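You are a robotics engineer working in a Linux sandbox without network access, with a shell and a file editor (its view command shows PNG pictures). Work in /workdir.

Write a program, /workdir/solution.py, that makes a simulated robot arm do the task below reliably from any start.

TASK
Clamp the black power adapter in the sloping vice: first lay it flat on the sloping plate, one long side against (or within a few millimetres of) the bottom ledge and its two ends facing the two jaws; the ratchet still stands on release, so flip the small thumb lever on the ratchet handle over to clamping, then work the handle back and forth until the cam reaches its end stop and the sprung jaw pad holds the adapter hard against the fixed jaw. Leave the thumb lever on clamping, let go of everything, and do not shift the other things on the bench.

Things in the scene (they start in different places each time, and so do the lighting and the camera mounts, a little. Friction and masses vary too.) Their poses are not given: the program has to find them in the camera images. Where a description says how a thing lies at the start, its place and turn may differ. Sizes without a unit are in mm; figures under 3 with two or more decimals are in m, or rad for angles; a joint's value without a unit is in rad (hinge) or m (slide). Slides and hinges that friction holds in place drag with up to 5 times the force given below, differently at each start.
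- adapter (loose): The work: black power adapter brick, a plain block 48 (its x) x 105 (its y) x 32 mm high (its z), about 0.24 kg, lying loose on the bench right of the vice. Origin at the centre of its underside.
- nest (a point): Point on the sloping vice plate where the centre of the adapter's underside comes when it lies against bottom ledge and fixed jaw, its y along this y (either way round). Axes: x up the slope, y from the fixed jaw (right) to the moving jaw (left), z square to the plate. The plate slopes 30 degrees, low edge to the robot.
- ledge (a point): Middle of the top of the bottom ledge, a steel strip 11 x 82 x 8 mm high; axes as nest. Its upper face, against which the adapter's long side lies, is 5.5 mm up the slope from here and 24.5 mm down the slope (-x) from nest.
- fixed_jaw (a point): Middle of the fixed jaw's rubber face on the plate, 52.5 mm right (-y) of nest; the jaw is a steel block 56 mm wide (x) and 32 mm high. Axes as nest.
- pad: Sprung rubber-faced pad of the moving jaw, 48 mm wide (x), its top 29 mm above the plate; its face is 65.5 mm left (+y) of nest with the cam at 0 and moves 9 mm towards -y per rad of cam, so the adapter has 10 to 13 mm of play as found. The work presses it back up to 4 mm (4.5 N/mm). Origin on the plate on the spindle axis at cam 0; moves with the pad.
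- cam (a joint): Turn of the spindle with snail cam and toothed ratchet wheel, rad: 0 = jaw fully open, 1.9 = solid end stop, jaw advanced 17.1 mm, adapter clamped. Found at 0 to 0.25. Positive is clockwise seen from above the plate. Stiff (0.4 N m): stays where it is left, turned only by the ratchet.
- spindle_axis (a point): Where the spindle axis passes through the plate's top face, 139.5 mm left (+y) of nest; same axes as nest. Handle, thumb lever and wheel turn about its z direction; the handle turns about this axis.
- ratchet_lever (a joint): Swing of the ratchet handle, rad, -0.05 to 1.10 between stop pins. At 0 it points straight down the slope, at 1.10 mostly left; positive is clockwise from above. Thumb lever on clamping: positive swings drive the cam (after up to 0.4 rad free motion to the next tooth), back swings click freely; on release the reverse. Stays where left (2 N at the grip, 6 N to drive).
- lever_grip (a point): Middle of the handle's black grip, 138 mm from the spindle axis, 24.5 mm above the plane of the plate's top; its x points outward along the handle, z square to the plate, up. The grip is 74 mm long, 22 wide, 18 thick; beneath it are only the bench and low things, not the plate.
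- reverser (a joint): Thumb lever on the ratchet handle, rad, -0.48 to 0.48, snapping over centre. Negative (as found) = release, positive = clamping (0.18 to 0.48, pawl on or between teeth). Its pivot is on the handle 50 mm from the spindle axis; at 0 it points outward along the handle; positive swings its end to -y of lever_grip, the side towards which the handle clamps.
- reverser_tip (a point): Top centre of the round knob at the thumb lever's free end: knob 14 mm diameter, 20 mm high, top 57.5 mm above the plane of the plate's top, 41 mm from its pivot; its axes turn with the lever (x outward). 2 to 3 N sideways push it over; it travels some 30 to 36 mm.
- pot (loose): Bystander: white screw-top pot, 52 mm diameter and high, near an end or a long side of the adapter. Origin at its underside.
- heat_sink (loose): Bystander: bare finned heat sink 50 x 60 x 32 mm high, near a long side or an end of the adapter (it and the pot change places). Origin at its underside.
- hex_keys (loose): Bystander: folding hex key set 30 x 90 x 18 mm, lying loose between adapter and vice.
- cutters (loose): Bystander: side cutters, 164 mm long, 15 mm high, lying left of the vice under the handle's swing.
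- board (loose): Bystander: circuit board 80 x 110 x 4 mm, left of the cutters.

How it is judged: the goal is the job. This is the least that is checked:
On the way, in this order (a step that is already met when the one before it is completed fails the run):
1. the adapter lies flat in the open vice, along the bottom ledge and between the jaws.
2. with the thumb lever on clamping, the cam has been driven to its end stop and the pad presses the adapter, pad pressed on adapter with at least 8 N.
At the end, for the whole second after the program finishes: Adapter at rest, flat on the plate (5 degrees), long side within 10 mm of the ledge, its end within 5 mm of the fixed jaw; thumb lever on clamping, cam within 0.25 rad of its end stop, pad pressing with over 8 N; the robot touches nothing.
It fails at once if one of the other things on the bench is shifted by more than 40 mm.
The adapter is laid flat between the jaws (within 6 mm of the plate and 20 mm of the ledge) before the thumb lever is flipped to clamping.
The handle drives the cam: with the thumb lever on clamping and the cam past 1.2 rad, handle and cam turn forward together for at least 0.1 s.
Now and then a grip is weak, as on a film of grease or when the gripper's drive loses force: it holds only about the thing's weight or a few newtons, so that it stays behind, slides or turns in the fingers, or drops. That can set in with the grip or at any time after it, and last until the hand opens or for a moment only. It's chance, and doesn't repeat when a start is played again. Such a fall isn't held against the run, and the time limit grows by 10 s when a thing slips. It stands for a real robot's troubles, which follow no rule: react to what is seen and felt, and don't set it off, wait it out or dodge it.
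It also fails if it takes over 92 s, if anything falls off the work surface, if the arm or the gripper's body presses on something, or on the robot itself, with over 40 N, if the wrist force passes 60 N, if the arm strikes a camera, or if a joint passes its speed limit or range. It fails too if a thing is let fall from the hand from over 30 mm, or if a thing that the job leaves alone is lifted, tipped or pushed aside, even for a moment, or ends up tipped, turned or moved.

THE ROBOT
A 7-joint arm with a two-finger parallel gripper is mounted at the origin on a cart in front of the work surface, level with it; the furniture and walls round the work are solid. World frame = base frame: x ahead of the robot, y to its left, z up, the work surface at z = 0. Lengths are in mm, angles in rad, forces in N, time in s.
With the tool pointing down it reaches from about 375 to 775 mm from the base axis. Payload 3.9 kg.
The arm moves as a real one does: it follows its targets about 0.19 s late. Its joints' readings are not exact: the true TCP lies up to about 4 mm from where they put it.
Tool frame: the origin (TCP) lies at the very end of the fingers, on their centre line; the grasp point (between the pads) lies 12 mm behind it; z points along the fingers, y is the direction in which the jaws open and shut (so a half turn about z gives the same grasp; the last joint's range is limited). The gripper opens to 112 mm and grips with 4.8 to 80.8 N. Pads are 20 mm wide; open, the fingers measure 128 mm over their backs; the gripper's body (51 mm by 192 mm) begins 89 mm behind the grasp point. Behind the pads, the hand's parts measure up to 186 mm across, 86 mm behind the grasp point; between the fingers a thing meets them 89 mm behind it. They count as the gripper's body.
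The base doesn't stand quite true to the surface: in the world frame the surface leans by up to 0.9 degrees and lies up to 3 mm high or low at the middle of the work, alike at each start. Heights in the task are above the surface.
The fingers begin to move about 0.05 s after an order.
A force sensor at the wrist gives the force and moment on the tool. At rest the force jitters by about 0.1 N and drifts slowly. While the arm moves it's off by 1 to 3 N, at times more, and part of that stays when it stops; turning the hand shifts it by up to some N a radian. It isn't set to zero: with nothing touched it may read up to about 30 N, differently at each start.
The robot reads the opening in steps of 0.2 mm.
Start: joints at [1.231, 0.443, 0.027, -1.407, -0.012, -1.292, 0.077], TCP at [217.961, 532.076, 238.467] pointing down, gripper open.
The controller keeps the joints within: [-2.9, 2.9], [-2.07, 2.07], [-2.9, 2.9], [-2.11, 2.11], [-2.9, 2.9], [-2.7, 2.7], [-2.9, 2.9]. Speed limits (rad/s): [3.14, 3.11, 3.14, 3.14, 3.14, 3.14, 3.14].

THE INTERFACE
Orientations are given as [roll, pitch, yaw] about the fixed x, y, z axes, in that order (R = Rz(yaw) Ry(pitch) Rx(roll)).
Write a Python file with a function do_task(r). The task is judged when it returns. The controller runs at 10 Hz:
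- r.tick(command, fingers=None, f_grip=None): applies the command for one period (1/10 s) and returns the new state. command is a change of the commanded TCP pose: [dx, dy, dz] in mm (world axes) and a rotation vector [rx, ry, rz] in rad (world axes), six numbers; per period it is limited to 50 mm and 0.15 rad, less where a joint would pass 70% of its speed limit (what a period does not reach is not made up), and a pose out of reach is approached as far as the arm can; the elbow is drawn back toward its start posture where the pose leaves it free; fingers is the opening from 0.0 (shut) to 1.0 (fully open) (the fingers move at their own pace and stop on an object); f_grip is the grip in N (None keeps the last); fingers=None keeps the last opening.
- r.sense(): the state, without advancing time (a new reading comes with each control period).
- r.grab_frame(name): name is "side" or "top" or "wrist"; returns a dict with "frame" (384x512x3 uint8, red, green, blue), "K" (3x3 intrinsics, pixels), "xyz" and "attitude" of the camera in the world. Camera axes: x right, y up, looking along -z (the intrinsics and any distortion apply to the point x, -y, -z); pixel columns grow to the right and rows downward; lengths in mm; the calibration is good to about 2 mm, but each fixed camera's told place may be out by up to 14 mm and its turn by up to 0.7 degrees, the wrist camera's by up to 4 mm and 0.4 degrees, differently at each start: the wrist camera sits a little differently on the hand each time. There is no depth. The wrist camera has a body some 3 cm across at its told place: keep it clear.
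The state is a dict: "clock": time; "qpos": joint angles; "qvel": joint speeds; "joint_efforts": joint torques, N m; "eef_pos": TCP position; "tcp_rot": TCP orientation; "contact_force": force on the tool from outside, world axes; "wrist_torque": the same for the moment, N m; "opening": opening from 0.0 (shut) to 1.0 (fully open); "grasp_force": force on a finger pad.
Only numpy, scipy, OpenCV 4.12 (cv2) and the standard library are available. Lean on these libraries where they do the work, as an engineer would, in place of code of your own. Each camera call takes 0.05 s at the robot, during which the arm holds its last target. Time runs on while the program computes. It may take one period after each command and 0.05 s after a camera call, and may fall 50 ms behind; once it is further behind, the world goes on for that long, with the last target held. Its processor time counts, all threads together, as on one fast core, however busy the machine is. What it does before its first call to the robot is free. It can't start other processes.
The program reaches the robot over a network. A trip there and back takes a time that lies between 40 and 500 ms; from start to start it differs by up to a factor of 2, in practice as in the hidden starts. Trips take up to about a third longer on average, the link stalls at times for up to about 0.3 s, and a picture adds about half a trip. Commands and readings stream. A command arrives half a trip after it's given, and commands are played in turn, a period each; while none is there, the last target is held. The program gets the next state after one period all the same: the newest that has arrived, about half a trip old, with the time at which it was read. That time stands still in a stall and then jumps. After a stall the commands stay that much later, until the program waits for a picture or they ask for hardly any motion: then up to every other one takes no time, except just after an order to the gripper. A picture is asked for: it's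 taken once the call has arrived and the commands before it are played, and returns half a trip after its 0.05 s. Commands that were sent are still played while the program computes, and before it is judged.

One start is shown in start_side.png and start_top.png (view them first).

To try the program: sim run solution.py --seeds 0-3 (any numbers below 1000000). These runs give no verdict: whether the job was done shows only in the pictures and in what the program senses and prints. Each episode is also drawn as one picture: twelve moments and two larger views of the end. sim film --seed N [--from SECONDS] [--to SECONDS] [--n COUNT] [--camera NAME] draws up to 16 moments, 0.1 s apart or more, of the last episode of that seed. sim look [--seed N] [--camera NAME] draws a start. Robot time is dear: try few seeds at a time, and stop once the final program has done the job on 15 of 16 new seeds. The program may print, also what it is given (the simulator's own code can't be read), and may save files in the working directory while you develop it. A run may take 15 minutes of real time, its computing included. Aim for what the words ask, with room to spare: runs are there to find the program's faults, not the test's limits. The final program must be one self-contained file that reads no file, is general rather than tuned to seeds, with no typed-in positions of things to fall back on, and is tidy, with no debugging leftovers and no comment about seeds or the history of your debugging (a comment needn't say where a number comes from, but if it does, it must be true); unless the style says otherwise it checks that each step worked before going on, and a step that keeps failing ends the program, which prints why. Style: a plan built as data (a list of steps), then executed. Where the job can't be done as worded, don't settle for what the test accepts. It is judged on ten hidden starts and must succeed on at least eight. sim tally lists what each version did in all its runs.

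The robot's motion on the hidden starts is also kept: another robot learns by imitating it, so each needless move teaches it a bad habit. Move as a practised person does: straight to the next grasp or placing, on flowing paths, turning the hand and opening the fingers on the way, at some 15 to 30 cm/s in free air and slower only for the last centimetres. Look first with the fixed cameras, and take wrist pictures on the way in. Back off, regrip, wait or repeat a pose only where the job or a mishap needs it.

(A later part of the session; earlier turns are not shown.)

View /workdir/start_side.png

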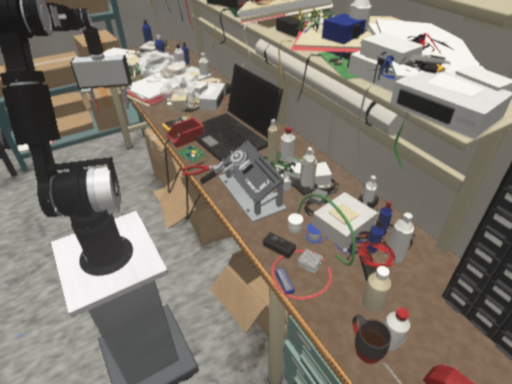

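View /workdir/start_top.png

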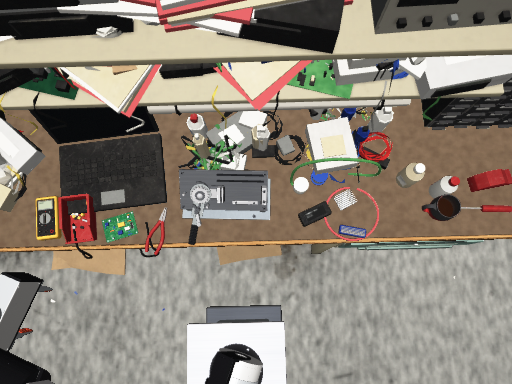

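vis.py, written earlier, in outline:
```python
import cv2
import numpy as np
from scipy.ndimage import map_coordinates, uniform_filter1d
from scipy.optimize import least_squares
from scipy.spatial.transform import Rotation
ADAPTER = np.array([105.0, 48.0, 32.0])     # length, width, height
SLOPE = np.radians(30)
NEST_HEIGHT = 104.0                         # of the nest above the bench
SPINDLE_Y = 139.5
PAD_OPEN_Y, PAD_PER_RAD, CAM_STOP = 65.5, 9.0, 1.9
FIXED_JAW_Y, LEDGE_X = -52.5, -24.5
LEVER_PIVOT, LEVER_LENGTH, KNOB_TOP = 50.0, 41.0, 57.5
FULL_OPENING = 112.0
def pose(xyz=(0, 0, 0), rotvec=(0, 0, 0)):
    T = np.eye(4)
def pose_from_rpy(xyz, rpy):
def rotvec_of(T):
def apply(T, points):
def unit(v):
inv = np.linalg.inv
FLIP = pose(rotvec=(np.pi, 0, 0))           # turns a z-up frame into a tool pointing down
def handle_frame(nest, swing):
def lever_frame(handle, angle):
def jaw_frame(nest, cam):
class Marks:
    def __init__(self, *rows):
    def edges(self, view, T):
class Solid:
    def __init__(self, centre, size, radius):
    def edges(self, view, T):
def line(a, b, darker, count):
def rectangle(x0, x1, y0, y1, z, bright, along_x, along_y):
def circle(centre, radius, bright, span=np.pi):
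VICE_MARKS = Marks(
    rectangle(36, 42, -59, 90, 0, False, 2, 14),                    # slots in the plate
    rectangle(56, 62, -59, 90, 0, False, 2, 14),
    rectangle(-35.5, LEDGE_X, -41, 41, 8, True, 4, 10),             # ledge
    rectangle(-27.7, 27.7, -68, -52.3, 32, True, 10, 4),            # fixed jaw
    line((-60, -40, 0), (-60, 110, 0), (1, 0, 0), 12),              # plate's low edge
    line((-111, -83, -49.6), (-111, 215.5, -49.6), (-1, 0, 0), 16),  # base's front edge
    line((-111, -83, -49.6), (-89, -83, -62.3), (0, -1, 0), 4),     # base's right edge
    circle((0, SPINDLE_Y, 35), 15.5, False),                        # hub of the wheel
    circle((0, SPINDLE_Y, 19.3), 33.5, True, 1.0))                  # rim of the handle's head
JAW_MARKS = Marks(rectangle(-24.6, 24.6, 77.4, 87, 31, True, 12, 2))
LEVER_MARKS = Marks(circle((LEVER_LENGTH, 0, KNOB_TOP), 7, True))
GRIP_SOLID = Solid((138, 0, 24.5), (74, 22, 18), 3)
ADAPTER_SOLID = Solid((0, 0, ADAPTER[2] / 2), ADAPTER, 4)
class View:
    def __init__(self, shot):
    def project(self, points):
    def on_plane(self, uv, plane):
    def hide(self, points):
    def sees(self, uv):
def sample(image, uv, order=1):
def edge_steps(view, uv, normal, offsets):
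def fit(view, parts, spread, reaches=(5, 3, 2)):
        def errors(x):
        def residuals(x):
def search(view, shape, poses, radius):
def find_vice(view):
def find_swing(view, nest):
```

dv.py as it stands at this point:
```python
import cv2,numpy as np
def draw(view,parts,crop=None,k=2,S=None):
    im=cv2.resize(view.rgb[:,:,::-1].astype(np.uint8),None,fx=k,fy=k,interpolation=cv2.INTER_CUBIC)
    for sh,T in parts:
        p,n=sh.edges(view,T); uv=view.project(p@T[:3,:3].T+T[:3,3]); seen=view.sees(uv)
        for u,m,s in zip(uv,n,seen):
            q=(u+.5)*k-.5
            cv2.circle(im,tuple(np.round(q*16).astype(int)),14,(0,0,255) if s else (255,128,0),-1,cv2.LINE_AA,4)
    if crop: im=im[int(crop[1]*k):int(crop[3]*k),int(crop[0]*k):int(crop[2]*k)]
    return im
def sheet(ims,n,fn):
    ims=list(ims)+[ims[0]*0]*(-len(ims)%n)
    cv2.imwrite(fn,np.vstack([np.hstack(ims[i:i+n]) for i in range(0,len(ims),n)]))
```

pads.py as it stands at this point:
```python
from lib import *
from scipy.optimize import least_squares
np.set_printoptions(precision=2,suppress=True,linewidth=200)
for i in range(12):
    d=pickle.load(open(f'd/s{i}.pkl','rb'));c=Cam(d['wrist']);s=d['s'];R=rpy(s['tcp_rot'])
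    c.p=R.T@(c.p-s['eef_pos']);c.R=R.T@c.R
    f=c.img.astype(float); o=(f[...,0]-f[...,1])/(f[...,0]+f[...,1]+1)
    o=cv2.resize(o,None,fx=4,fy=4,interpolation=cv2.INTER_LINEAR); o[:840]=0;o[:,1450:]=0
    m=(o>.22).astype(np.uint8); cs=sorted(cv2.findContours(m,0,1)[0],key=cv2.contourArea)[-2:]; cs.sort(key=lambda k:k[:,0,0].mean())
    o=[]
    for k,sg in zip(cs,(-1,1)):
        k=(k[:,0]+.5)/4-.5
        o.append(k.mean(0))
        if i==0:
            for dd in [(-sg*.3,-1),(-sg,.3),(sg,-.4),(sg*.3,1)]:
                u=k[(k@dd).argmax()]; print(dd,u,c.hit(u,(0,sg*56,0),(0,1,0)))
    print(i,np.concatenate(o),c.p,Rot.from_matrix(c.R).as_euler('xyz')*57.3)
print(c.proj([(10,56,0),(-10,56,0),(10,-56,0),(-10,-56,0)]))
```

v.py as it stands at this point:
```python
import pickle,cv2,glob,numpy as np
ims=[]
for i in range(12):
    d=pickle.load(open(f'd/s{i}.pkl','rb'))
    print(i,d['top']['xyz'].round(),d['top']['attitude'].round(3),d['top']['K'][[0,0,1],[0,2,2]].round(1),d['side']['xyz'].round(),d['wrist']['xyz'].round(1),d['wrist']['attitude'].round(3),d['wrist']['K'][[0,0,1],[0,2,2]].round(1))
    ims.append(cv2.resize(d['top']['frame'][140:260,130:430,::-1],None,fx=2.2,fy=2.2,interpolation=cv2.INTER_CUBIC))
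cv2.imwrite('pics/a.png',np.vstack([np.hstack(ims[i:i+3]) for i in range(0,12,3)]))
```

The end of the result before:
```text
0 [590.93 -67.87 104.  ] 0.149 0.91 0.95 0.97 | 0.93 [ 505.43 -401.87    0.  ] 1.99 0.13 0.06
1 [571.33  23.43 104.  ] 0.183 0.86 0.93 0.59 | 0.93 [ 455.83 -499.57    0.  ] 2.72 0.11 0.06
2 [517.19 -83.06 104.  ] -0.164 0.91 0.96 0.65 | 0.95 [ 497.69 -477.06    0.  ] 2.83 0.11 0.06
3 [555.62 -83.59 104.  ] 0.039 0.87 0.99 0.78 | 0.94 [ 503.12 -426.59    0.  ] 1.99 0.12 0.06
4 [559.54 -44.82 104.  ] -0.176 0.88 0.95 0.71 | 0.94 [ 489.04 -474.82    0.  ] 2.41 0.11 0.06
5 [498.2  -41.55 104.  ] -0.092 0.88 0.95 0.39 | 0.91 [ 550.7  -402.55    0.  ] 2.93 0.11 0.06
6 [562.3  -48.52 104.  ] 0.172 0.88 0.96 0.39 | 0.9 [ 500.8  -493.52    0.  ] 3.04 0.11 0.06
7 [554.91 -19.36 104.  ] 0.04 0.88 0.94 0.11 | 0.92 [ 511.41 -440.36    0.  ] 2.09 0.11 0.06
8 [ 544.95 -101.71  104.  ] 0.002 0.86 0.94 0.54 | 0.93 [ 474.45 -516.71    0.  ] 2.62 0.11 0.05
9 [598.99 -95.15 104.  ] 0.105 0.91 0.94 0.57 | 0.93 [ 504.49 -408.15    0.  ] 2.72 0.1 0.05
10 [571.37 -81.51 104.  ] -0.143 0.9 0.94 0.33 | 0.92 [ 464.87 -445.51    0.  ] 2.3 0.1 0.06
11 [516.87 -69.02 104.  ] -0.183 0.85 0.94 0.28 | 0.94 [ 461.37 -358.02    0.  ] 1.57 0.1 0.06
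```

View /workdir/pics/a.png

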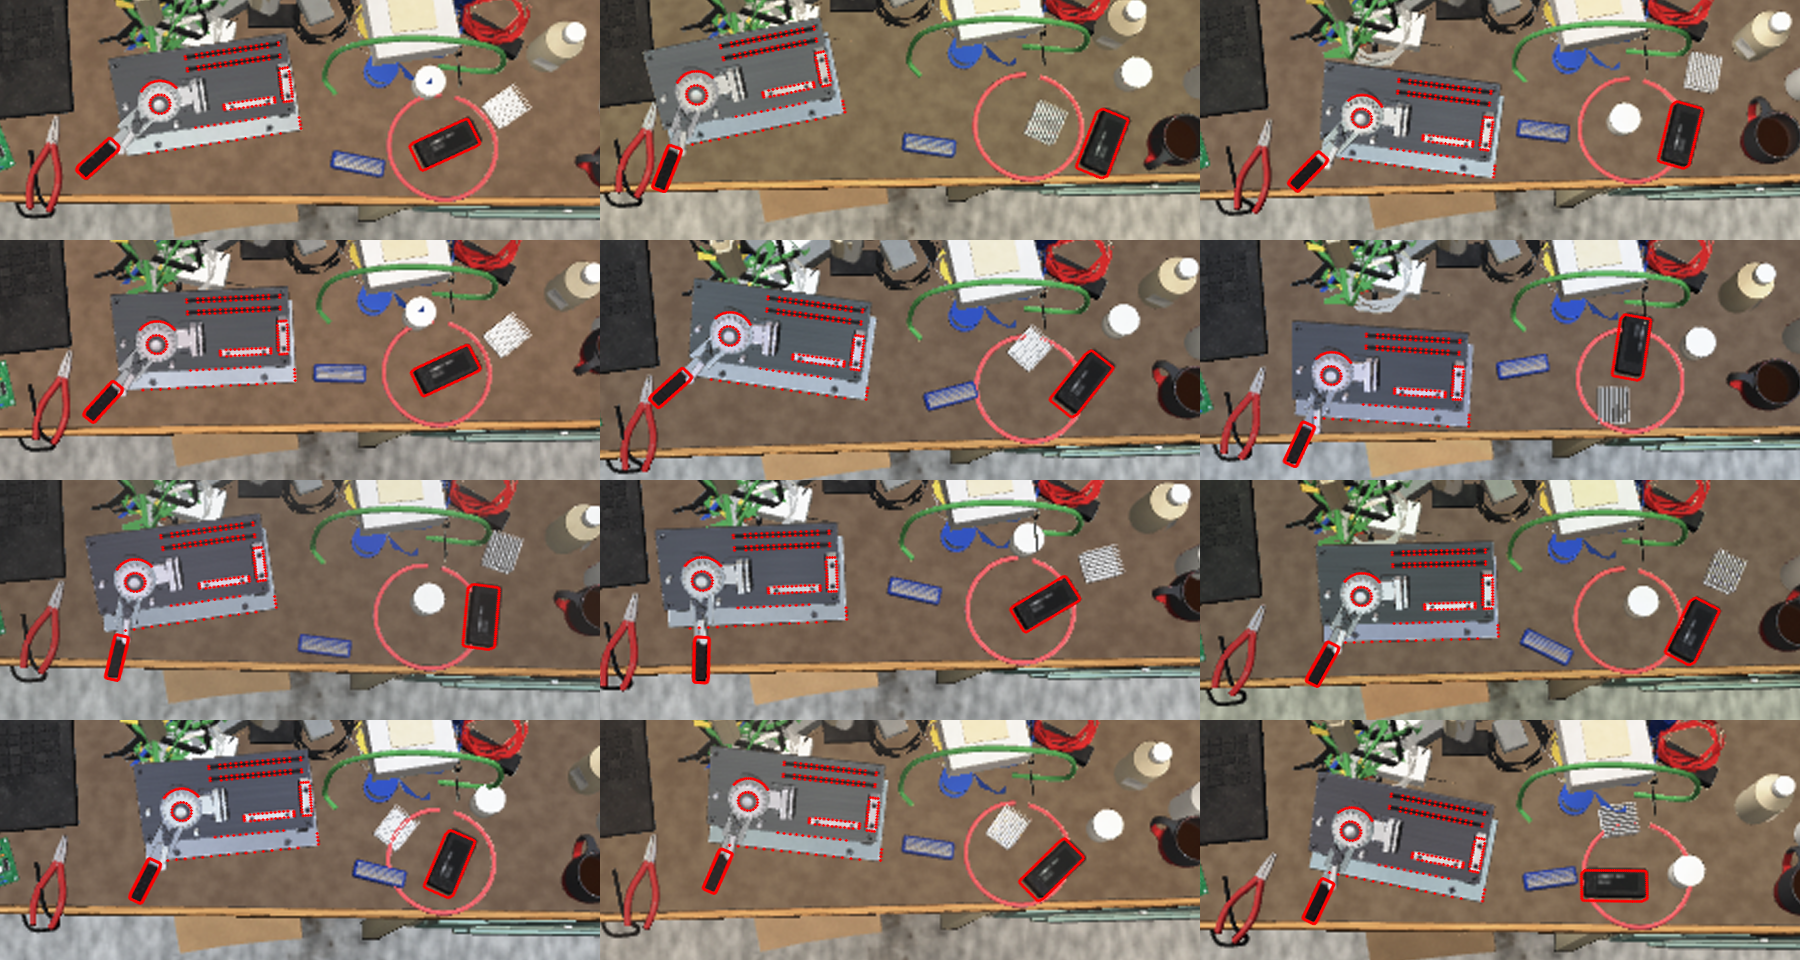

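```bash
cd /workdir; cat > ik.py <<'E'
from vis import *
np.set_printoptions(precision=2,suppress=True,linewidth=200)
Q0=np.array([1.231,0.443,0.027,-1.407,-0.012,-1.292,0.077]);LIM=np.array([2.9,2.07,2.9,2.11,2.9,2.7,2.9])
AX=np.array([(0,0,1),(0,1,0),(0,0,1),(0,-1,0),(0,0,1),(0,-1,0),(0,0,1.)])
OFF=np.array([(0,76.4,276.63),(0,0,465.62),(0,-68.71,0),(0,0,386.9),(0,-46.3,0),(0,0,351.41),(0,0,0)])
def fk(q):
    T=np.eye(4);O=[];Z=[]
    for a,o,qi in zip(AX,OFF,q):
        O.append(T[:3,3].copy());Z.append(T[:3,:3]@a);T=T@pose(rotvec=a*qi)@pose(o)
    T=T@pose(rotvec=(0,0,np.pi));O=np.array(O);Z=np.array(Z)
    return T,np.vstack([np.cross(Z,T[:3,3]-O).T/1000,Z.T])
def ik(G,q=None,lim=LIM):
    def res(q):
        T,_=fk(q);return np.r_[(T[:3,3]-G[:3,3]),rotvec_of(T@inv(G))*500,(q-Q0)*.3]
    r=least_squares(res,np.clip(np.array([.4,.4,-.4,-1.8,.3,-.8,0]) if q is None else q,-lim+1e-3,lim-1e-3),bounds=(-lim,lim));return r.x,np.linalg.norm(r.fun[:6])
def lean(a): return pose(rotvec=(0,-a,0))
if __name__=='__main__':
  import pickle
  out,log=pickle.load(open('d/p1.pkl','rb'))
  for f,s in out[:9]: print(s['qpos'],*ik(pose_from_rpy(s['eef_pos'],s['tcp_rot']),s['qpos']))
  for x,y,yaw in [(495,-100,.18),(495,-40,-.18),(495,20,.18),(550,-50,0)]:
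    nest=pose((x,y,104),(0,0,yaw))@pose(rotvec=(0,-SLOPE,0));print('nest',x,y,yaw)
    for h in (14,70):
      for a in (0,.25,.45):
        G=nest@pose((0,6,h),(0,0,-np.pi/2))@FLIP@lean(a);print('  place',h,a,*ik(G))
    for a in (.35,.52,.7,.87):
      for th in (.2,.6,1.05):
        G=handle_frame(nest,th)@pose((150,0,20),(0,0,np.pi))@FLIP@lean(a);print('  handle',a,th,G[:3,3],*ik(G))
    for a in (.35,.52,.7):
      for th in (.0,1.05):
        G=handle_frame(nest,th)@pose((90,0,45),(0,0,np.pi))@FLIP@lean(a);print('  lever',a,th,G[:3,3],*ik(G))
E
python3 ik.py
```

```text
[ 0.49  0.21 -0.33 -1.7   0.07 -1.24 -0.  ] [ 0.6   0.25 -0.47 -1.68  0.12 -1.24 -0.04] 0.00021731067118176754
[ 0.66  0.15 -0.72 -2.11  0.45 -0.43 -0.54] [ 0.65  0.15 -0.71 -2.11  0.45 -0.43 -0.53] 0.0017184969601559607
[ 0.17  0.27 -0.47 -2.09  0.81 -0.44 -1.07] [ 0.08  0.24 -0.35 -2.11  0.73 -0.41 -1.01] 0.0021734278396975215
[ 1.14  0.88 -1.46 -2.11  1.52 -0.91 -1.22] [ 1.16  0.74 -1.35 -2.11  1.42 -0.74 -1.15] 0.025649790506536957
[ 0.92  0.59 -1.23 -1.93  1.13 -0.73 -2.6 ] [ 0.31  0.12 -0.27 -2.11  0.18 -0.4  -1.8 ] 0.0023068028265174037
[ 0.5   0.54 -0.92 -1.89  1.12 -0.68 -2.79] [-0.16  0.21  0.   -2.07  0.39 -0.38 -2.2 ] 0.0028427796835406235
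[ 0.8   0.49 -1.17 -1.91  1.03 -0.76  0.52] [ 0.61  0.25 -0.79 -1.97  0.62 -0.56  0.85] 0.00042704690653804064
[ 0.11  0.35 -0.32 -1.51  0.11 -1.31 -0.22] [ 0.19  0.39 -0.44 -1.49  0.17 -1.31 -0.27] 0.0003574466906625625
[-0.54  0.64 -0.17 -1.27  0.11 -1.26  0.09] [-0.43  0.7  -0.39 -1.22  0.26 -1.28 -0.01] 0.0004403481299863253
nest 495 -100 0.18
  place 14 0 [ 0.13  0.37 -0.56 -2.08  1.08 -0.51  0.13] 0.0010821654045191122
  place 14 0.25 [-0.1   0.49 -0.53 -1.95  1.1  -0.9  -0.02] 0.0007353977564426886
  place 14 0.45 [-0.27  0.59 -0.46 -1.83  1.07 -1.15 -0.07] 0.0005718343213526155
  place 70 0 [ 0.26  0.25 -0.68 -2.08  0.86 -0.56  0.35] 0.0006893288957923362
  place 70 0.25 [-0.05  0.38 -0.62 -1.95  0.99 -0.97  0.08] 0.0006331256304253355
  place 70 0.45 [-0.25  0.5  -0.53 -1.83  1.   -1.23 -0.01] 0.0005340776591905324
  handle 0.35 0.2 [329.59  41.98  47.82] [ 0.91  1.19 -1.47 -2.11  1.45 -1.34 -1.18] 29.885125639001757
  handle 0.35 0.6 [339.54  99.59  59.42] [ 0.96  1.13 -1.45 -2.11  1.49 -1.39 -0.76] 26.452340697678807
  handle 0.35 1.05 [373.3 151.9  84. ] [ 1.01  1.04 -1.42 -2.11  1.59 -1.37 -0.31] 18.185945913755546
  handle 0.52 0.2 [329.59  41.98  47.82] [ 0.78  0.62 -0.87 -2.11  0.83 -0.8  -0.65] 0.00368842525206083
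  handle 0.52 0.6 [339.54  99.59  59.42] [ 0.7   0.56 -0.8  -2.11  0.97 -0.87 -0.41] 0.002963127908696787
  handle 0.52 1.05 [373.3 151.9  84. ] [ 0.65  0.55 -0.81 -2.11  1.22 -0.96 -0.22] 0.0030631460955972056
  handle 0.7 0.2 [329.59  41.98  47.82] [ 0.4   0.48 -0.36 -2.06  0.36 -0.85 -0.22] 0.000493775009780054
  handle 0.7 0.6 [339.54  99.59  59.42] [ 0.32  0.48 -0.37 -2.04  0.66 -0.93 -0.19] 0.0005504828228361309
  handle 0.7 1.05 [373.3 151.9  84. ] [ 0.24  0.49 -0.4  -2.06  0.99 -1.01 -0.13] 0.0006302021755573696
  handle 0.87 0.2 [329.59  41.98  47.82] [ 0.35  0.58 -0.32 -1.92  0.33 -1.05 -0.2 ] 0.0003692086983625824
  handle 0.87 0.6 [339.54  99.59  59.42] [ 0.23  0.59 -0.32 -1.92  0.61 -1.12 -0.18] 0.00042190079349423647
  handle 0.87 1.05 [373.3 151.9  84. ] [ 0.12  0.6  -0.34 -1.95  0.95 -1.19 -0.15] 0.000501308939948554
  lever 0.35 0.0 [371.21  19.26  97.97] [ 0.93  0.51 -0.99 -2.11  0.74 -0.69 -0.71] 0.004145680122876504
  lever 0.35 1.05 [395.76 103.08 120.58] [ 0.77  0.44 -0.92 -2.11  1.11 -0.83 -0.09] 0.00341890064825991
  lever 0.52 0.0 [371.21  19.26  97.97] [ 0.53  0.34 -0.44 -2.07  0.2  -0.77 -0.22] 0.00048750100770193137
  lever 0.52 1.05 [395.76 103.08 120.58] [ 0.31  0.36 -0.49 -2.06  0.9  -0.91 -0.02] 0.0006165410285786879
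  lever 0.7 0.0 [371.21  19.26  97.97] [ 0.47  0.45 -0.39 -1.93  0.18 -0.99 -0.2 ] 0.00035878368323007543
  lever 0.7 1.05 [395.76 103.08 120.58] [ 0.16  0.47 -0.43 -1.95  0.88 -1.13 -0.09] 0.0005004391720083189
nest 495 -40 -0.18
  place 14 0 [ 0.77  0.49 -0.87 -2.11  1.   -0.29  0.9 ] 0.000926598670686882
  place 14 0.25 [ 0.35  0.42 -0.72 -2.11  1.33 -0.58  0.3 ] 0.0015630849006854199
  place 14 0.45 [ 0.04  0.47 -0.6  -2.08  1.37 -0.85  0.09] 0.000862951946806261
  place 70 0 [ 1.06  0.48 -1.15 -2.11  0.86 -0.41  1.1 ] 0.0008359426817460764
  place 70 0.25 [ 0.59  0.31 -0.91 -2.11  1.11 -0.59  0.56] 0.0018237407744743806
  place 70 0.45 [ 0.13  0.32 -0.67 -2.09  1.2  -0.85  0.27] 0.0007074760744240006
  handle 0.35 0.2 [390.21 151.15  47.82] [ 1.    0.52 -0.63 -2.11  0.56 -0.47  0.34] 0.0010258626599177747
  handle 0.35 0.6 [419.82 201.56  59.42] [ 0.92  0.47 -0.51 -2.09  0.64 -0.4   0.65] 0.0004970247571645549
  handle 0.35 1.05 [469.84 238.62  84.  ] [ 0.91  0.47 -0.51 -2.03  0.87 -0.34  0.86] 0.0005138746620999768
  handle 0.52 0.2 [390.21 151.15  47.82] [ 0.72  0.49 -0.42 -2.03  0.46 -0.65  0.34] 0.0003919958013133484
  handle 0.52 0.6 [419.82 201.56  59.42] [ 0.67  0.47 -0.4  -2.02  0.73 -0.59  0.44] 0.0004688376118852966
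  handle 0.52 1.05 [469.84 238.62  84.  ] [ 0.62  0.45 -0.37 -2.03  1.08 -0.5   0.5 ] 0.000695969550006582
  handle 0.7 0.2 [390.21 151.15  47.82] [ 0.56  0.56 -0.36 -1.9   0.49 -0.88  0.24] 0.0003072986246356327
  handle 0.7 0.6 [419.82 201.56  59.42] [ 0.49  0.53 -0.34 -1.93  0.79 -0.82  0.29] 0.0004208035085841987
  handle 0.7 1.05 [469.84 238.62  84.  ] [ 0.44  0.51 -0.36 -1.98  1.2  -0.75  0.26] 0.0006770844018959659
  handle 0.87 0.2 [390.21 151.15  47.82] [ 0.44  0.64 -0.3  -1.77  0.5  -1.08  0.19] 0.00024139132335870082
  handle 0.87 0.6 [419.82 201.56  59.42] [ 0.35  0.61 -0.3  -1.83  0.81 -1.02  0.21] 0.00035323998342269976
  handle 0.87 1.05 [469.84 238.62  84.  ] [ 0.29  0.6  -0.32 -1.92  1.23 -0.96  0.14] 0.0005763693752306304
  lever 0.35 0.0 [421.16 115.23  97.97] [ 0.88  0.41 -0.55 -2.03  0.2  -0.61  0.41] 0.0004105938317456782
  lever 0.35 1.05 [473.66 185.02 120.58] [ 0.84  0.39 -0.57 -2.04  0.78 -0.43  0.84] 0.0004778523529539682
  lever 0.52 0.0 [421.16 115.23  97.97] [ 0.7   0.46 -0.45 -1.9   0.26 -0.84  0.3 ] 0.0002769878278399589
  lever 0.52 1.05 [473.66 185.02 120.58] [ 0.56  0.38 -0.45 -2.01  0.97 -0.62  0.51] 0.0005232245148300951
  lever 0.7 0.0 [421.16 115.23  97.97] [ 0.56  0.54 -0.38 -1.75  0.3  -1.06  0.23] 0.00019353295489530582
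  lever 0.7 1.05 [473.66 185.02 120.58] [ 0.37  0.46 -0.42 -1.95  1.08 -0.86  0.3 ] 0.00052221522707953
nest 495 20 0.18
  place 14 0 [ 0.69  0.43 -0.79 -2.11  1.17 -0.41  0.38] 0.002191508264510145
  place 14 0.25 [ 0.22  0.4  -0.54 -2.07  1.18 -0.7   0.14] 0.0008521612511119893
  place 14 0.45 [ 0.02  0.51 -0.5  -1.98  1.19 -0.99  0.01] 0.0006736938450825224
  place 70 0 [ 0.96  0.36 -1.04 -2.11  0.95 -0.47  0.64] 0.001971534445564477
  place 70 0.25 [ 0.32  0.27 -0.63 -2.07  1.   -0.74  0.33] 0.0006196409450025865
  place 70 0.45 [ 0.07  0.39 -0.57 -1.99  1.09 -1.04  0.11] 0.0005793973208101037
  handle 0.35 0.2 [329.59 161.98  47.82] [ 1.31  1.2  -1.46 -2.11  1.49 -1.25 -0.79] 7.744454305258154
  handle 0.35 0.6 [339.54 219.59  59.42] [ 1.35  1.12 -1.42 -2.11  1.56 -1.24 -0.4 ] 0.9907653238335357
  handle 0.35 1.05 [373.3 271.9  84. ] [ 1.22  0.55 -0.87 -2.11  1.31 -0.6   0.19] 0.0038788455348794694
  handle 0.52 0.2 [329.59 161.98  47.82] [ 0.9   0.47 -0.54 -2.11  0.56 -0.66 -0.04] 0.001239045629725506
  handle 0.52 0.6 [339.54 219.59  59.42] [ 0.8   0.43 -0.47 -2.11  0.79 -0.66  0.09] 0.0010523299360152016
  handle 0.52 1.05 [373.3 271.9  84. ] [ 0.75  0.42 -0.46 -2.11  1.13 -0.65  0.17] 0.0011720878906140001
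  handle 0.7 0.2 [329.59 161.98  47.82] [ 0.65  0.49 -0.32 -2.01  0.41 -0.85  0.04] 0.0003717294429374518
  handle 0.7 0.6 [339.54 219.59  59.42] [ 0.56  0.48 -0.31 -2.01  0.72 -0.86  0.07] 0.0004676021675428884
  handle 0.7 1.05 [373.3 271.9  84. ] [ 0.5   0.47 -0.33 -2.05  1.1  -0.86  0.07] 0.0006461883958415353
  handle 0.87 0.2 [329.59 161.98  47.82] [ 0.56  0.59 -0.27 -1.87  0.4  -1.06  0.02] 0.00027740849878247993
  handle 0.87 0.6 [339.54 219.59  59.42] [ 0.45  0.58 -0.26 -1.9   0.7  -1.06  0.03] 0.0003656516205564023
  handle 0.87 1.05 [373.3 271.9  84. ] [ 0.36  0.57 -0.28 -1.96  1.08 -1.06  0.  ] 0.0005215202287634078
  lever 0.35 0.0 [371.21 139.26  97.97] [ 1.1   0.39 -0.71 -2.11  0.37 -0.59 -0.03] 0.0015071608255799284
  lever 0.35 1.05 [395.76 223.08 120.58] [ 0.96  0.33 -0.66 -2.11  0.93 -0.55  0.4 ] 0.0014181064461438935
  lever 0.52 0.0 [371.21 139.26  97.97] [ 0.78  0.37 -0.4  -2.02  0.2  -0.79  0.09] 0.00034696419089842576
  lever 0.52 1.05 [395.76 223.08 120.58] [ 0.59  0.33 -0.42 -2.07  0.93 -0.74  0.25] 0.0005673053861806994
  lever 0.7 0.0 [371.21 139.26  97.97] [ 0.68  0.47 -0.34 -1.86  0.22 -1.02  0.05] 0.0002476488231450305
  lever 0.7 1.05 [395.76 223.08 120.58] [ 0.42  0.43 -0.38 -1.98  0.98 -0.98  0.11] 0.0004901607226172719
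nest 550 -50 0
  place 14 0 [ 0.42  0.45 -0.59 -2.01  0.92 -0.34  0.69] 0.0006001099068975774
  place 14 0.25 [ 0.1   0.48 -0.52 -1.95  1.17 -0.68  0.26] 0.0007559854992952126
  place 14 0.45 [-0.09  0.56 -0.47 -1.87  1.21 -0.96  0.12] 0.0006236154706483344
  place 70 0 [ 0.62  0.37 -0.78 -2.02  0.76 -0.42  0.88] 0.00044973154459893873
  place 70 0.25 [ 0.19  0.36 -0.6  -1.96  1.03 -0.73  0.41] 0.0005722562299980012
  place 70 0.45 [-0.04  0.45 -0.55 -1.89  1.13 -1.01  0.21] 0.0005457119587744776
  handle 0.35 0.2 [412.69 119.3   47.82] [ 0.75  0.47 -0.48 -2.11  0.49 -0.46  0.09] 0.0008803747873329622
  handle 0.35 0.6 [432.79 174.2   59.42] [ 0.69  0.43 -0.39 -2.09  0.65 -0.44  0.34] 0.0005822194035407662
  handle 0.35 1.05 [475.36 219.61  84.  ] [ 0.68  0.44 -0.39 -2.03  0.91 -0.42  0.54] 0.000623319458561311
  handle 0.52 0.2 [412.69 119.3   47.82] [ 0.57  0.5  -0.36 -1.99  0.42 -0.69  0.1 ] 0.00043409842966338284
  handle 0.52 0.6 [432.79 174.2   59.42] [ 0.53  0.49 -0.35 -1.97  0.7  -0.68  0.2 ] 0.0005007780759615446
  handle 0.52 1.05 [475.36 219.61  84.  ] [ 0.49  0.48 -0.35 -1.97  1.04 -0.65  0.3 ] 0.0006447936186547103
  handle 0.7 0.2 [412.69 119.3   47.82] [ 0.47  0.58 -0.32 -1.84  0.42 -0.93  0.07] 0.0003172473879956008
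  handle 0.7 0.6 [432.79 174.2   59.42] [ 0.39  0.57 -0.31 -1.85  0.71 -0.92  0.13] 0.00039205589711555804
  handle 0.7 1.05 [475.36 219.61  84.  ] [ 0.33  0.56 -0.32 -1.89  1.07 -0.89  0.17] 0.0005409647337146898
  handle 0.87 0.2 [412.69 119.3   47.82] [ 0.38  0.68 -0.27 -1.69  0.4  -1.14  0.06] 0.0002395120372429627
  handle 0.87 0.6 [432.79 174.2   59.42] [ 0.28  0.66 -0.26 -1.73  0.7  -1.12  0.11] 0.00030865922051846446
  handle 0.87 1.05 [475.36 219.61  84.  ] [ 0.2   0.64 -0.26 -1.81  1.07 -1.08  0.11] 0.0004424878451746875
  lever 0.35 0.0 [449.56  89.5   97.97] [ 0.69  0.4  -0.45 -2.    0.21 -0.61  0.12] 0.000417444874908658
  lever 0.35 1.05 [488.72 167.57 120.58] [ 0.61  0.38 -0.46 -1.99  0.82 -0.55  0.52] 0.0004915951693915905
  lever 0.52 0.0 [449.56  89.5   97.97] [ 0.58  0.48 -0.39 -1.85  0.23 -0.86  0.07] 0.0003059805323487418
  lever 0.52 1.05 [488.72 167.57 120.58] [ 0.42  0.44 -0.41 -1.92  0.93 -0.78  0.32] 0.0004931830309048052
  lever 0.7 0.0 [449.56  89.5   97.97] [ 0.48  0.57 -0.33 -1.69  0.24 -1.09  0.05] 0.0002175725053169951
  lever 0.7 1.05 [488.72 167.57 120.58] [ 0.25  0.52 -0.36 -1.83  0.98 -1.01  0.2 ] 0.0004283505532366632
```

```bash
cd /workdir; cat > pads.py <<'E'
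from vis import *; from dv import *; import pickle
np.set_printoptions(precision=2,suppress=True,linewidth=200)
V=[]
for i in range(12):
    d=pickle.load(open(f'd/s{i}.pkl','rb'));v=View(d['wrist']);s=d['s']
    v.camera=inv(pose_from_rpy(s['eef_pos'],s['tcp_rot']))@v.camera
    r,g=v.rgb[...,0],v.rgb[...,1]; v.grey=200-1.0*np.clip(r-1.3*g,0,50)*2; v.clear[279:]=0;V.append(v)
def solids(p): return [Solid((0,s*(p[1]+p[2])/2,(p[3]+p[4])/2),(p[0],p[2]-p[1],p[3]-p[4]),.3) for s in(-1,1)]
def cost(p):
    X=[];M=[]
    for v in V:
        S=solids(p);x,m=fit(v,lambda x:[(s,v.camera@inv(pose(x[:3],x[3:]))@inv(v.camera)) for s in S],[2.5]*3+[.004]*3,(9,4,2,2));X.append(x);M.append(m)
    return np.array(X),np.array(M)
p=np.array([20,56,59,0,-55.])
for it in range(4):
    X,M=cost(p);S=solids(p);data=[]
    for v,x in zip(V,X):
        T=v.camera@inv(pose(x[:3],x[3:]))@inv(v.camera)
        for k,s in enumerate(S):
            pt,n=s.edges(v,T);uv=v.project(apply(T,pt));off=np.arange(-3,3.1,.1);st=edge_steps(v,uv,n,off);w=np.maximum(st-.7*st.max(1,keepdims=True),0)+1e-9;ok=(st.max(1)>20)&v.sees(uv+3*n)&v.sees(uv-3*n)
            sg=(-1,1)[k];fr=np.c_[pt[:,0]/p[0],(pt[:,1]*sg-p[1])/(p[2]-p[1]),(pt[:,2]-p[4])/(p[3]-p[4])]
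            data.append((fr[ok],sg,n[ok],(uv+n*(w@off/w.sum(1))[:,None])[ok]))
    def res(z):
        p=z[:5];X=z[5:].reshape(12,6);o=[]
        for j,(fr,sg,n,t) in enumerate(data):
            v=V[j//2];x=X[j//2];T=v.camera@inv(pose(x[:3],x[3:]))@inv(v.camera)
            pt=np.c_[fr[:,0]*p[0],sg*(p[1]+fr[:,1]*(p[2]-p[1])),p[4]+fr[:,2]*(p[3]-p[4])];o.append(((v.project(apply(T,pt))-t)*n).sum(1)*1)
        return np.r_[np.concatenate(o),(X/([2]*3+[.003]*3)).ravel()]
    r=least_squares(res,np.r_[p,X.ravel()],loss='soft_l1');p=r.x[:5];print(p,M.mean(),np.median(abs(r.fun)))
X,M=cost(p);print(X*[1,1,1,57,57,57],X.mean(0))
sheet([draw(v,[(s,v.camera@inv(pose(x[:3],x[3:]))@inv(v.camera)) for s in solids(p)],(100,205,350,295),4) for v,x in zip(V[:6],X)],2,'pics/a.png')
E
python3 pads.py
```

View /workdir/pics/a.png

```text
[ 17.08  55.44  58.86  -6.02 -56.12] 0.6855957695265502 0.13986165860091054
[ 16.72  55.32  58.98  -6.37 -55.85] 0.9630667347260474 0.16698527199434435
[ 16.68  55.31  58.99  -6.41 -55.82] 0.9603336469804823 0.16512463867364158
[ 16.69  55.31  58.99  -6.4  -55.82] 0.9608130376614858 0.16410668342556112
[[-3.88 -1.38  0.36  0.1   0.25 -0.05]
 [ 0.16 -1.1   0.11  0.05  0.12 -0.2 ]
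 [-2.81 -1.71 -1.17  0.05 -0.01 -0.42]
 [-2.71  0.55  1.61  0.08  0.18 -0.2 ]
 [-2.39  2.33 -2.68  0.09  0.09 -0.12]
 [-3.44  3.78 -0.58  0.    0.06 -0.49]
 [-3.78 -0.03  2.7   0.11  0.17 -0.13]
 [-0.95  0.46  1.06  0.14 -0.03 -0.11]
 [-0.85 -0.41  0.73  0.05 -0.03 -0.45]
 [-4.19  0.22  0.97 -0.04  0.1  -0.3 ]
 [-0.15 -1.02 -2.5   0.02  0.21 -0.12]
 [-3.23 -1.63 -2.19  0.09 -0.11 -0.36]] [-2.35  0.   -0.13  0.    0.   -0.  ]
```

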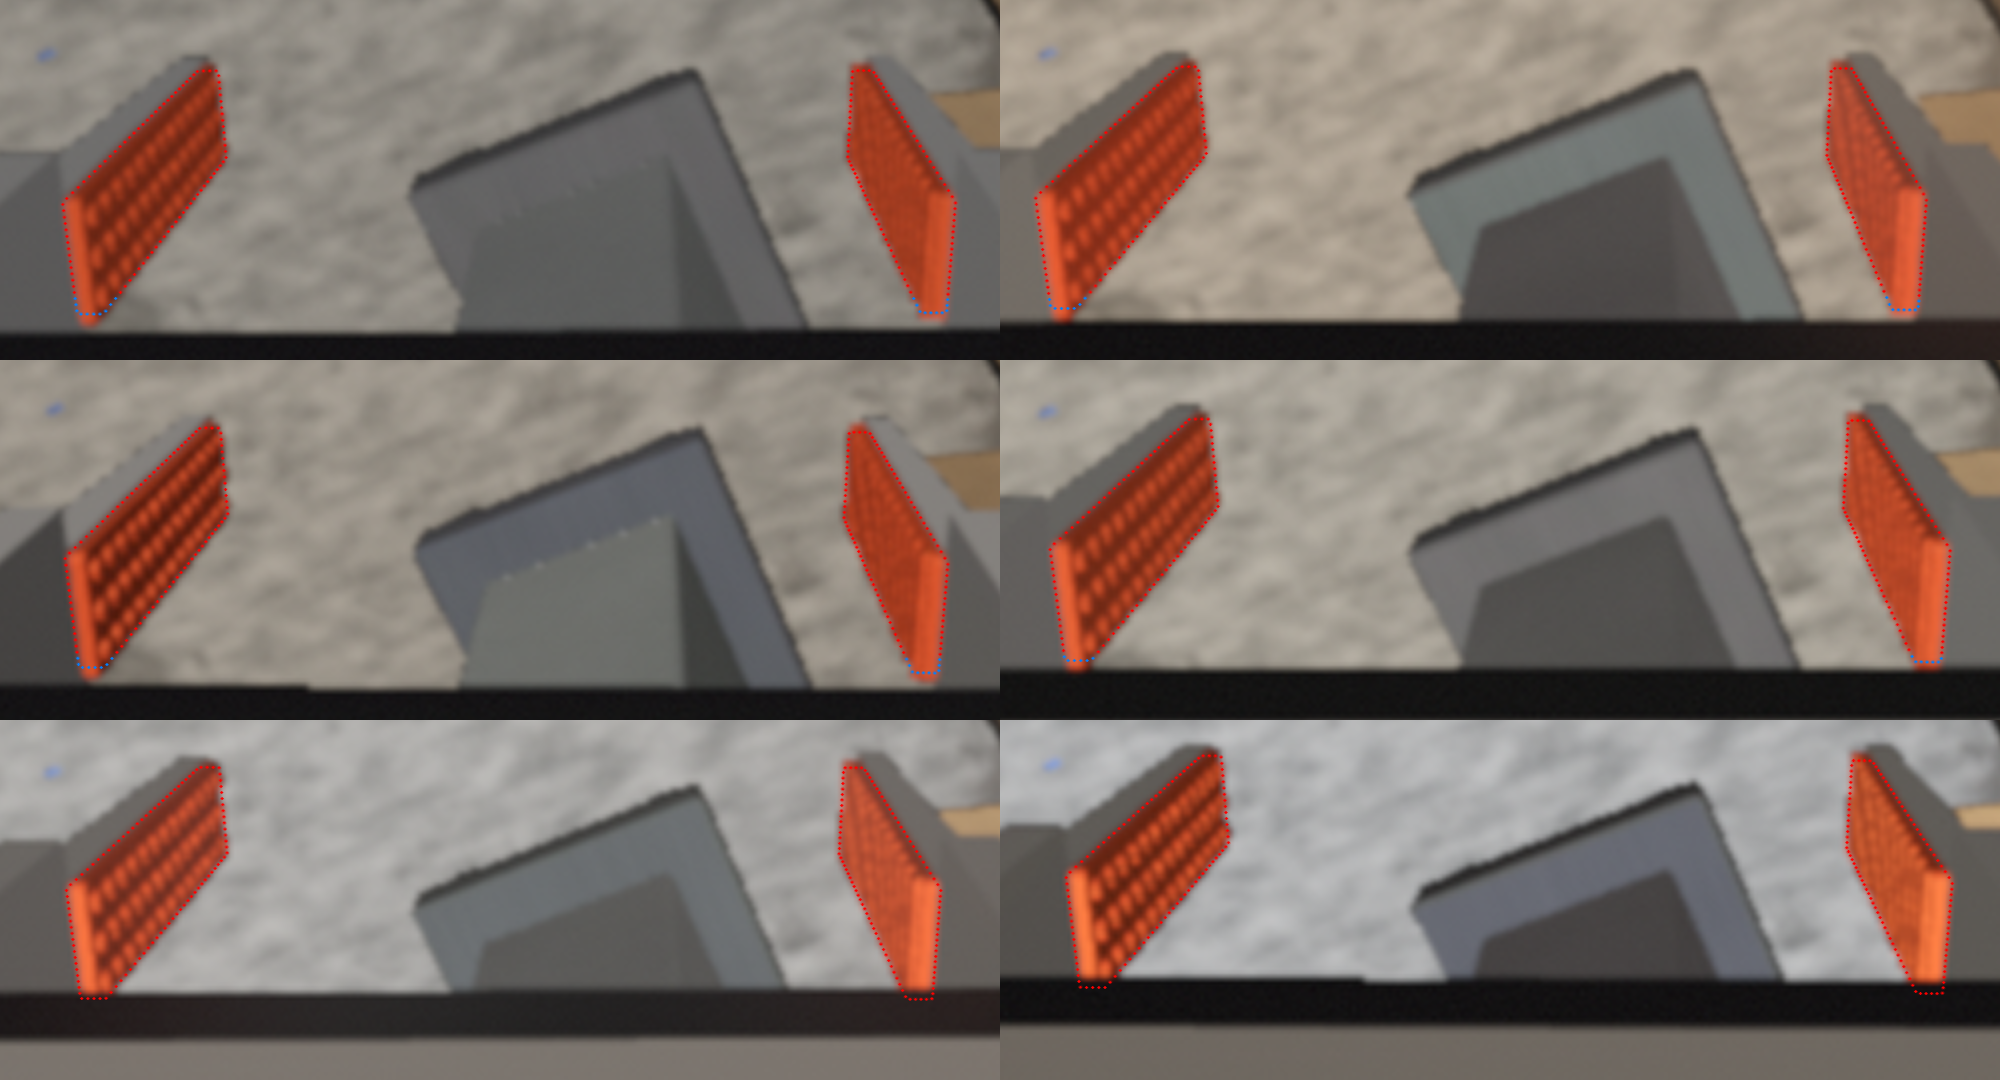

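```bash
cd /workdir; cat >> vis.py <<'E'


PAD_SOLIDS = [Solid((0, side * 57.15, -31.1), (16.7, 3.7, 49.4), 0.3) for side in (-1, 1)]
BODY_ROW = 276                              # the gripper's body fills the wrist picture below this


def find_mount_error(view, tool):
    """Where the wrist camera really sits, in its told frame, from the open orange pads."""
    view.grey = 200 - 2 * np.clip(view.rgb[..., 0] - 1.3 * view.rgb[..., 1], 0, 50)
    view.clear[BODY_ROW:] = 0
    seen_at = lambda x: view.camera @ inv(view.camera @ pose(x[:3], x[3:])) @ tool
    x, match = fit(view, lambda x: [(pad, seen_at(x)) for pad in PAD_SOLIDS],
                   [2.5] * 3 + [0.004] * 3, (9, 4, 2, 2))
    return pose(x[:3], x[3:]), min(match)


def hide_hand(view, tool, opening):
    view.clear[BODY_ROW:] = 0
    for side in (-1, 1):
        view.hide(apply(tool, [(x, side * (opening / 2 + y), z) for z, y1, w in ((2, 9, 11), (-58, 16, 12), (-90, 45, 20))
                               for x in (-w, w) for y in (-2, y1)]))
E
cat > t2.py <<'E'
from vis import *; from dv import *; import pickle,time
np.set_printoptions(precision=2,suppress=True,linewidth=200)
d=pickle.load(open('d/s0.pkl','rb'));v=View(d['wrist']);tool=pose_from_rpy(d['s']['eef_pos'],d['s']['tcp_rot'])
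mount=inv(tool)@v.camera;E,m=find_mount_error(v,tool);print(E[:3,3],rotvec_of(E),m)
out,log=pickle.load(open('d/p1.pkl','rb'))
nest0=find_vice(View(d['top']))[0];ims=[]
for EE in (np.eye(4),E):
  for f,s in out[:8]:
    v=View(f);tool=v.camera@inv(mount);v.camera=v.camera@EE;hide_hand(v,tool,112);t=time.process_time()
    sc,nest=search(v,VICE_MARKS,[nest0],35)
    def parts(x):
        N=nest@pose(x[:3],x[3:6]);return [(VICE_MARKS,N),(JAW_MARKS,jaw_frame(N,.12+x[6]))]
    x,m=fit(v,parts,[8,8,8,.02,.02,.03,.2],(6,3,2));N=parts(x)[0][1]
    print(N[:3,3],Rotation.from_matrix(N[:3,:3]).as_euler('xyz')*57.3,round(.12+x[6],3),round(sc,2),np.array(m),round(time.process_time()-t,3))
    if EE is E: ims.append(draw(v,parts(x),(0,0,512,280),1.5))
  for f,s in out[7:]:
    v=View(f);tool=v.camera@inv(mount);v.camera=v.camera@EE;hide_hand(v,tool,s['opening']*112);t=time.process_time()
    c,A=find_block(v,pose((505,-400,32)),(100,100),ADAPTER[:2],2.5);A=A@pose((0,0,-32))
    parts=lambda x:[(ADAPTER_SOLID,A@pose(x[:3],(0,0,x[3])))]
    x,m=fit(v,parts,[5,5,5,.05],(6,3,2));print('ad',c,parts(x)[0][1][:3,3],rotvec_of(parts(x)[0][1]),m,round(time.process_time()-t,3))
    if EE is E: ims.append(draw(v,parts(x),(0,0,512,280),1.5))
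sheet(ims,3,'pics/a.png')
cv2.imwrite('pics/b.png',draw(View(out[9][0]),[],(200,135,300,255),8))
E
python3 t2.py
```

View /workdir/pics/b.png

```text
[-3.87 -1.4   0.37] [ 0.  0. -0.] 0.9647058823529412
[582.55 -64.4  108.38] [ -0.01 -31.16   9.78] 0.017 0.7 [0.92 1.  ] 0.028
[581.38 -65.9  107.22] [ -0.27 -31.41  10.13] 0.026 0.72 [1.   0.82] 0.023
[581.5  -66.72 106.76] [  0.28 -31.45  10.11] -0.013 0.64 [0.99 0.71] 0.024
[582.55 -63.73 105.61] [ -0.41 -31.41  10.18] 0.022 0.69 [0.93 1.  ] 0.026
[585.41 -64.7  109.97] [ -1.09 -31.28  10.21] 0.002 0.54 [0.99 1.  ] 0.023
[585.66 -65.43 109.11] [ -0.71 -31.24  10.21] 0.026 0.55 [1.   0.79] 0.027
[580.9  -61.56 106.84] [  0.11 -31.94  10.21] -0.008 0.66 [1.   0.71] 0.022
[581.13 -65.96 108.83] [  0.49 -31.07   9.57] -0.003 0.7 [0.93 0.71] 0.024
ad 0.8597561 [ 506.97 -412.86  -10.86] [0.   0.   2.04] [np.float64(1.0)] 0.042
ad 0.7976226 [ 504.5  -403.65   -2.17] [0.   0.   2.04] [np.float64(1.0)] 0.041
ad 0.7565599 [ 504.38 -402.86   -2.37] [0.   0.   2.04] [np.float64(0.99)] 0.043
ad 0.57903874 [ 504.31 -402.94   -1.21] [0.   0.   2.04] [np.float64(0.9846153846153847)] 0.043
[584.22 -61.56 108.26] [ -0.28 -31.25  10.03] 0.016 0.7 [0.92 1.  ] 0.026
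[582.93 -63.16 107.65] [ -0.56 -31.48  10.27] 0.025 0.7 [1.   0.82] 0.023
[582.93 -63.76 106.93] [ -0.06 -31.53  10.25] -0.011 0.66 [0.99 0.71] 0.025
[583.94 -60.79 106.44] [ -0.71 -31.5   10.32] 0.021 0.68 [0.93 1.  ] 0.026
[583.69 -63.2  107.79] [ -1.06 -31.49  10.33] 0.005 0.49 [0.99 1.  ] 0.022
[583.56 -64.05 107.05] [ -0.7  -31.48  10.34] 0.026 0.55 [1.   0.79] 0.026
[583.73 -62.91 107.31] [ -0.04 -31.73  10.33] -0.008 0.66 [1.   0.71] 0.021
[582.87 -63.49 107.93] [  0.21 -31.12   9.83] -0.003 0.69 [0.93 0.71] 0.024
ad 0.8628427 [ 509.59 -410.78  -10.16] [0.   0.   2.04] [np.float64(1.0)] 0.042
ad 0.7963637 [ 507.43 -403.34   -3.08] [0.   0.   2.04] [np.float64(1.0)] 0.041
ad 0.7875606 [ 507.43 -403.38   -3.26] [0.   0.   2.04] [np.float64(0.99)] 0.041
ad 0.57583123 [ 507.35 -403.46   -2.15] [0.   0.   2.04] [np.float64(1.0)] 0.041
```

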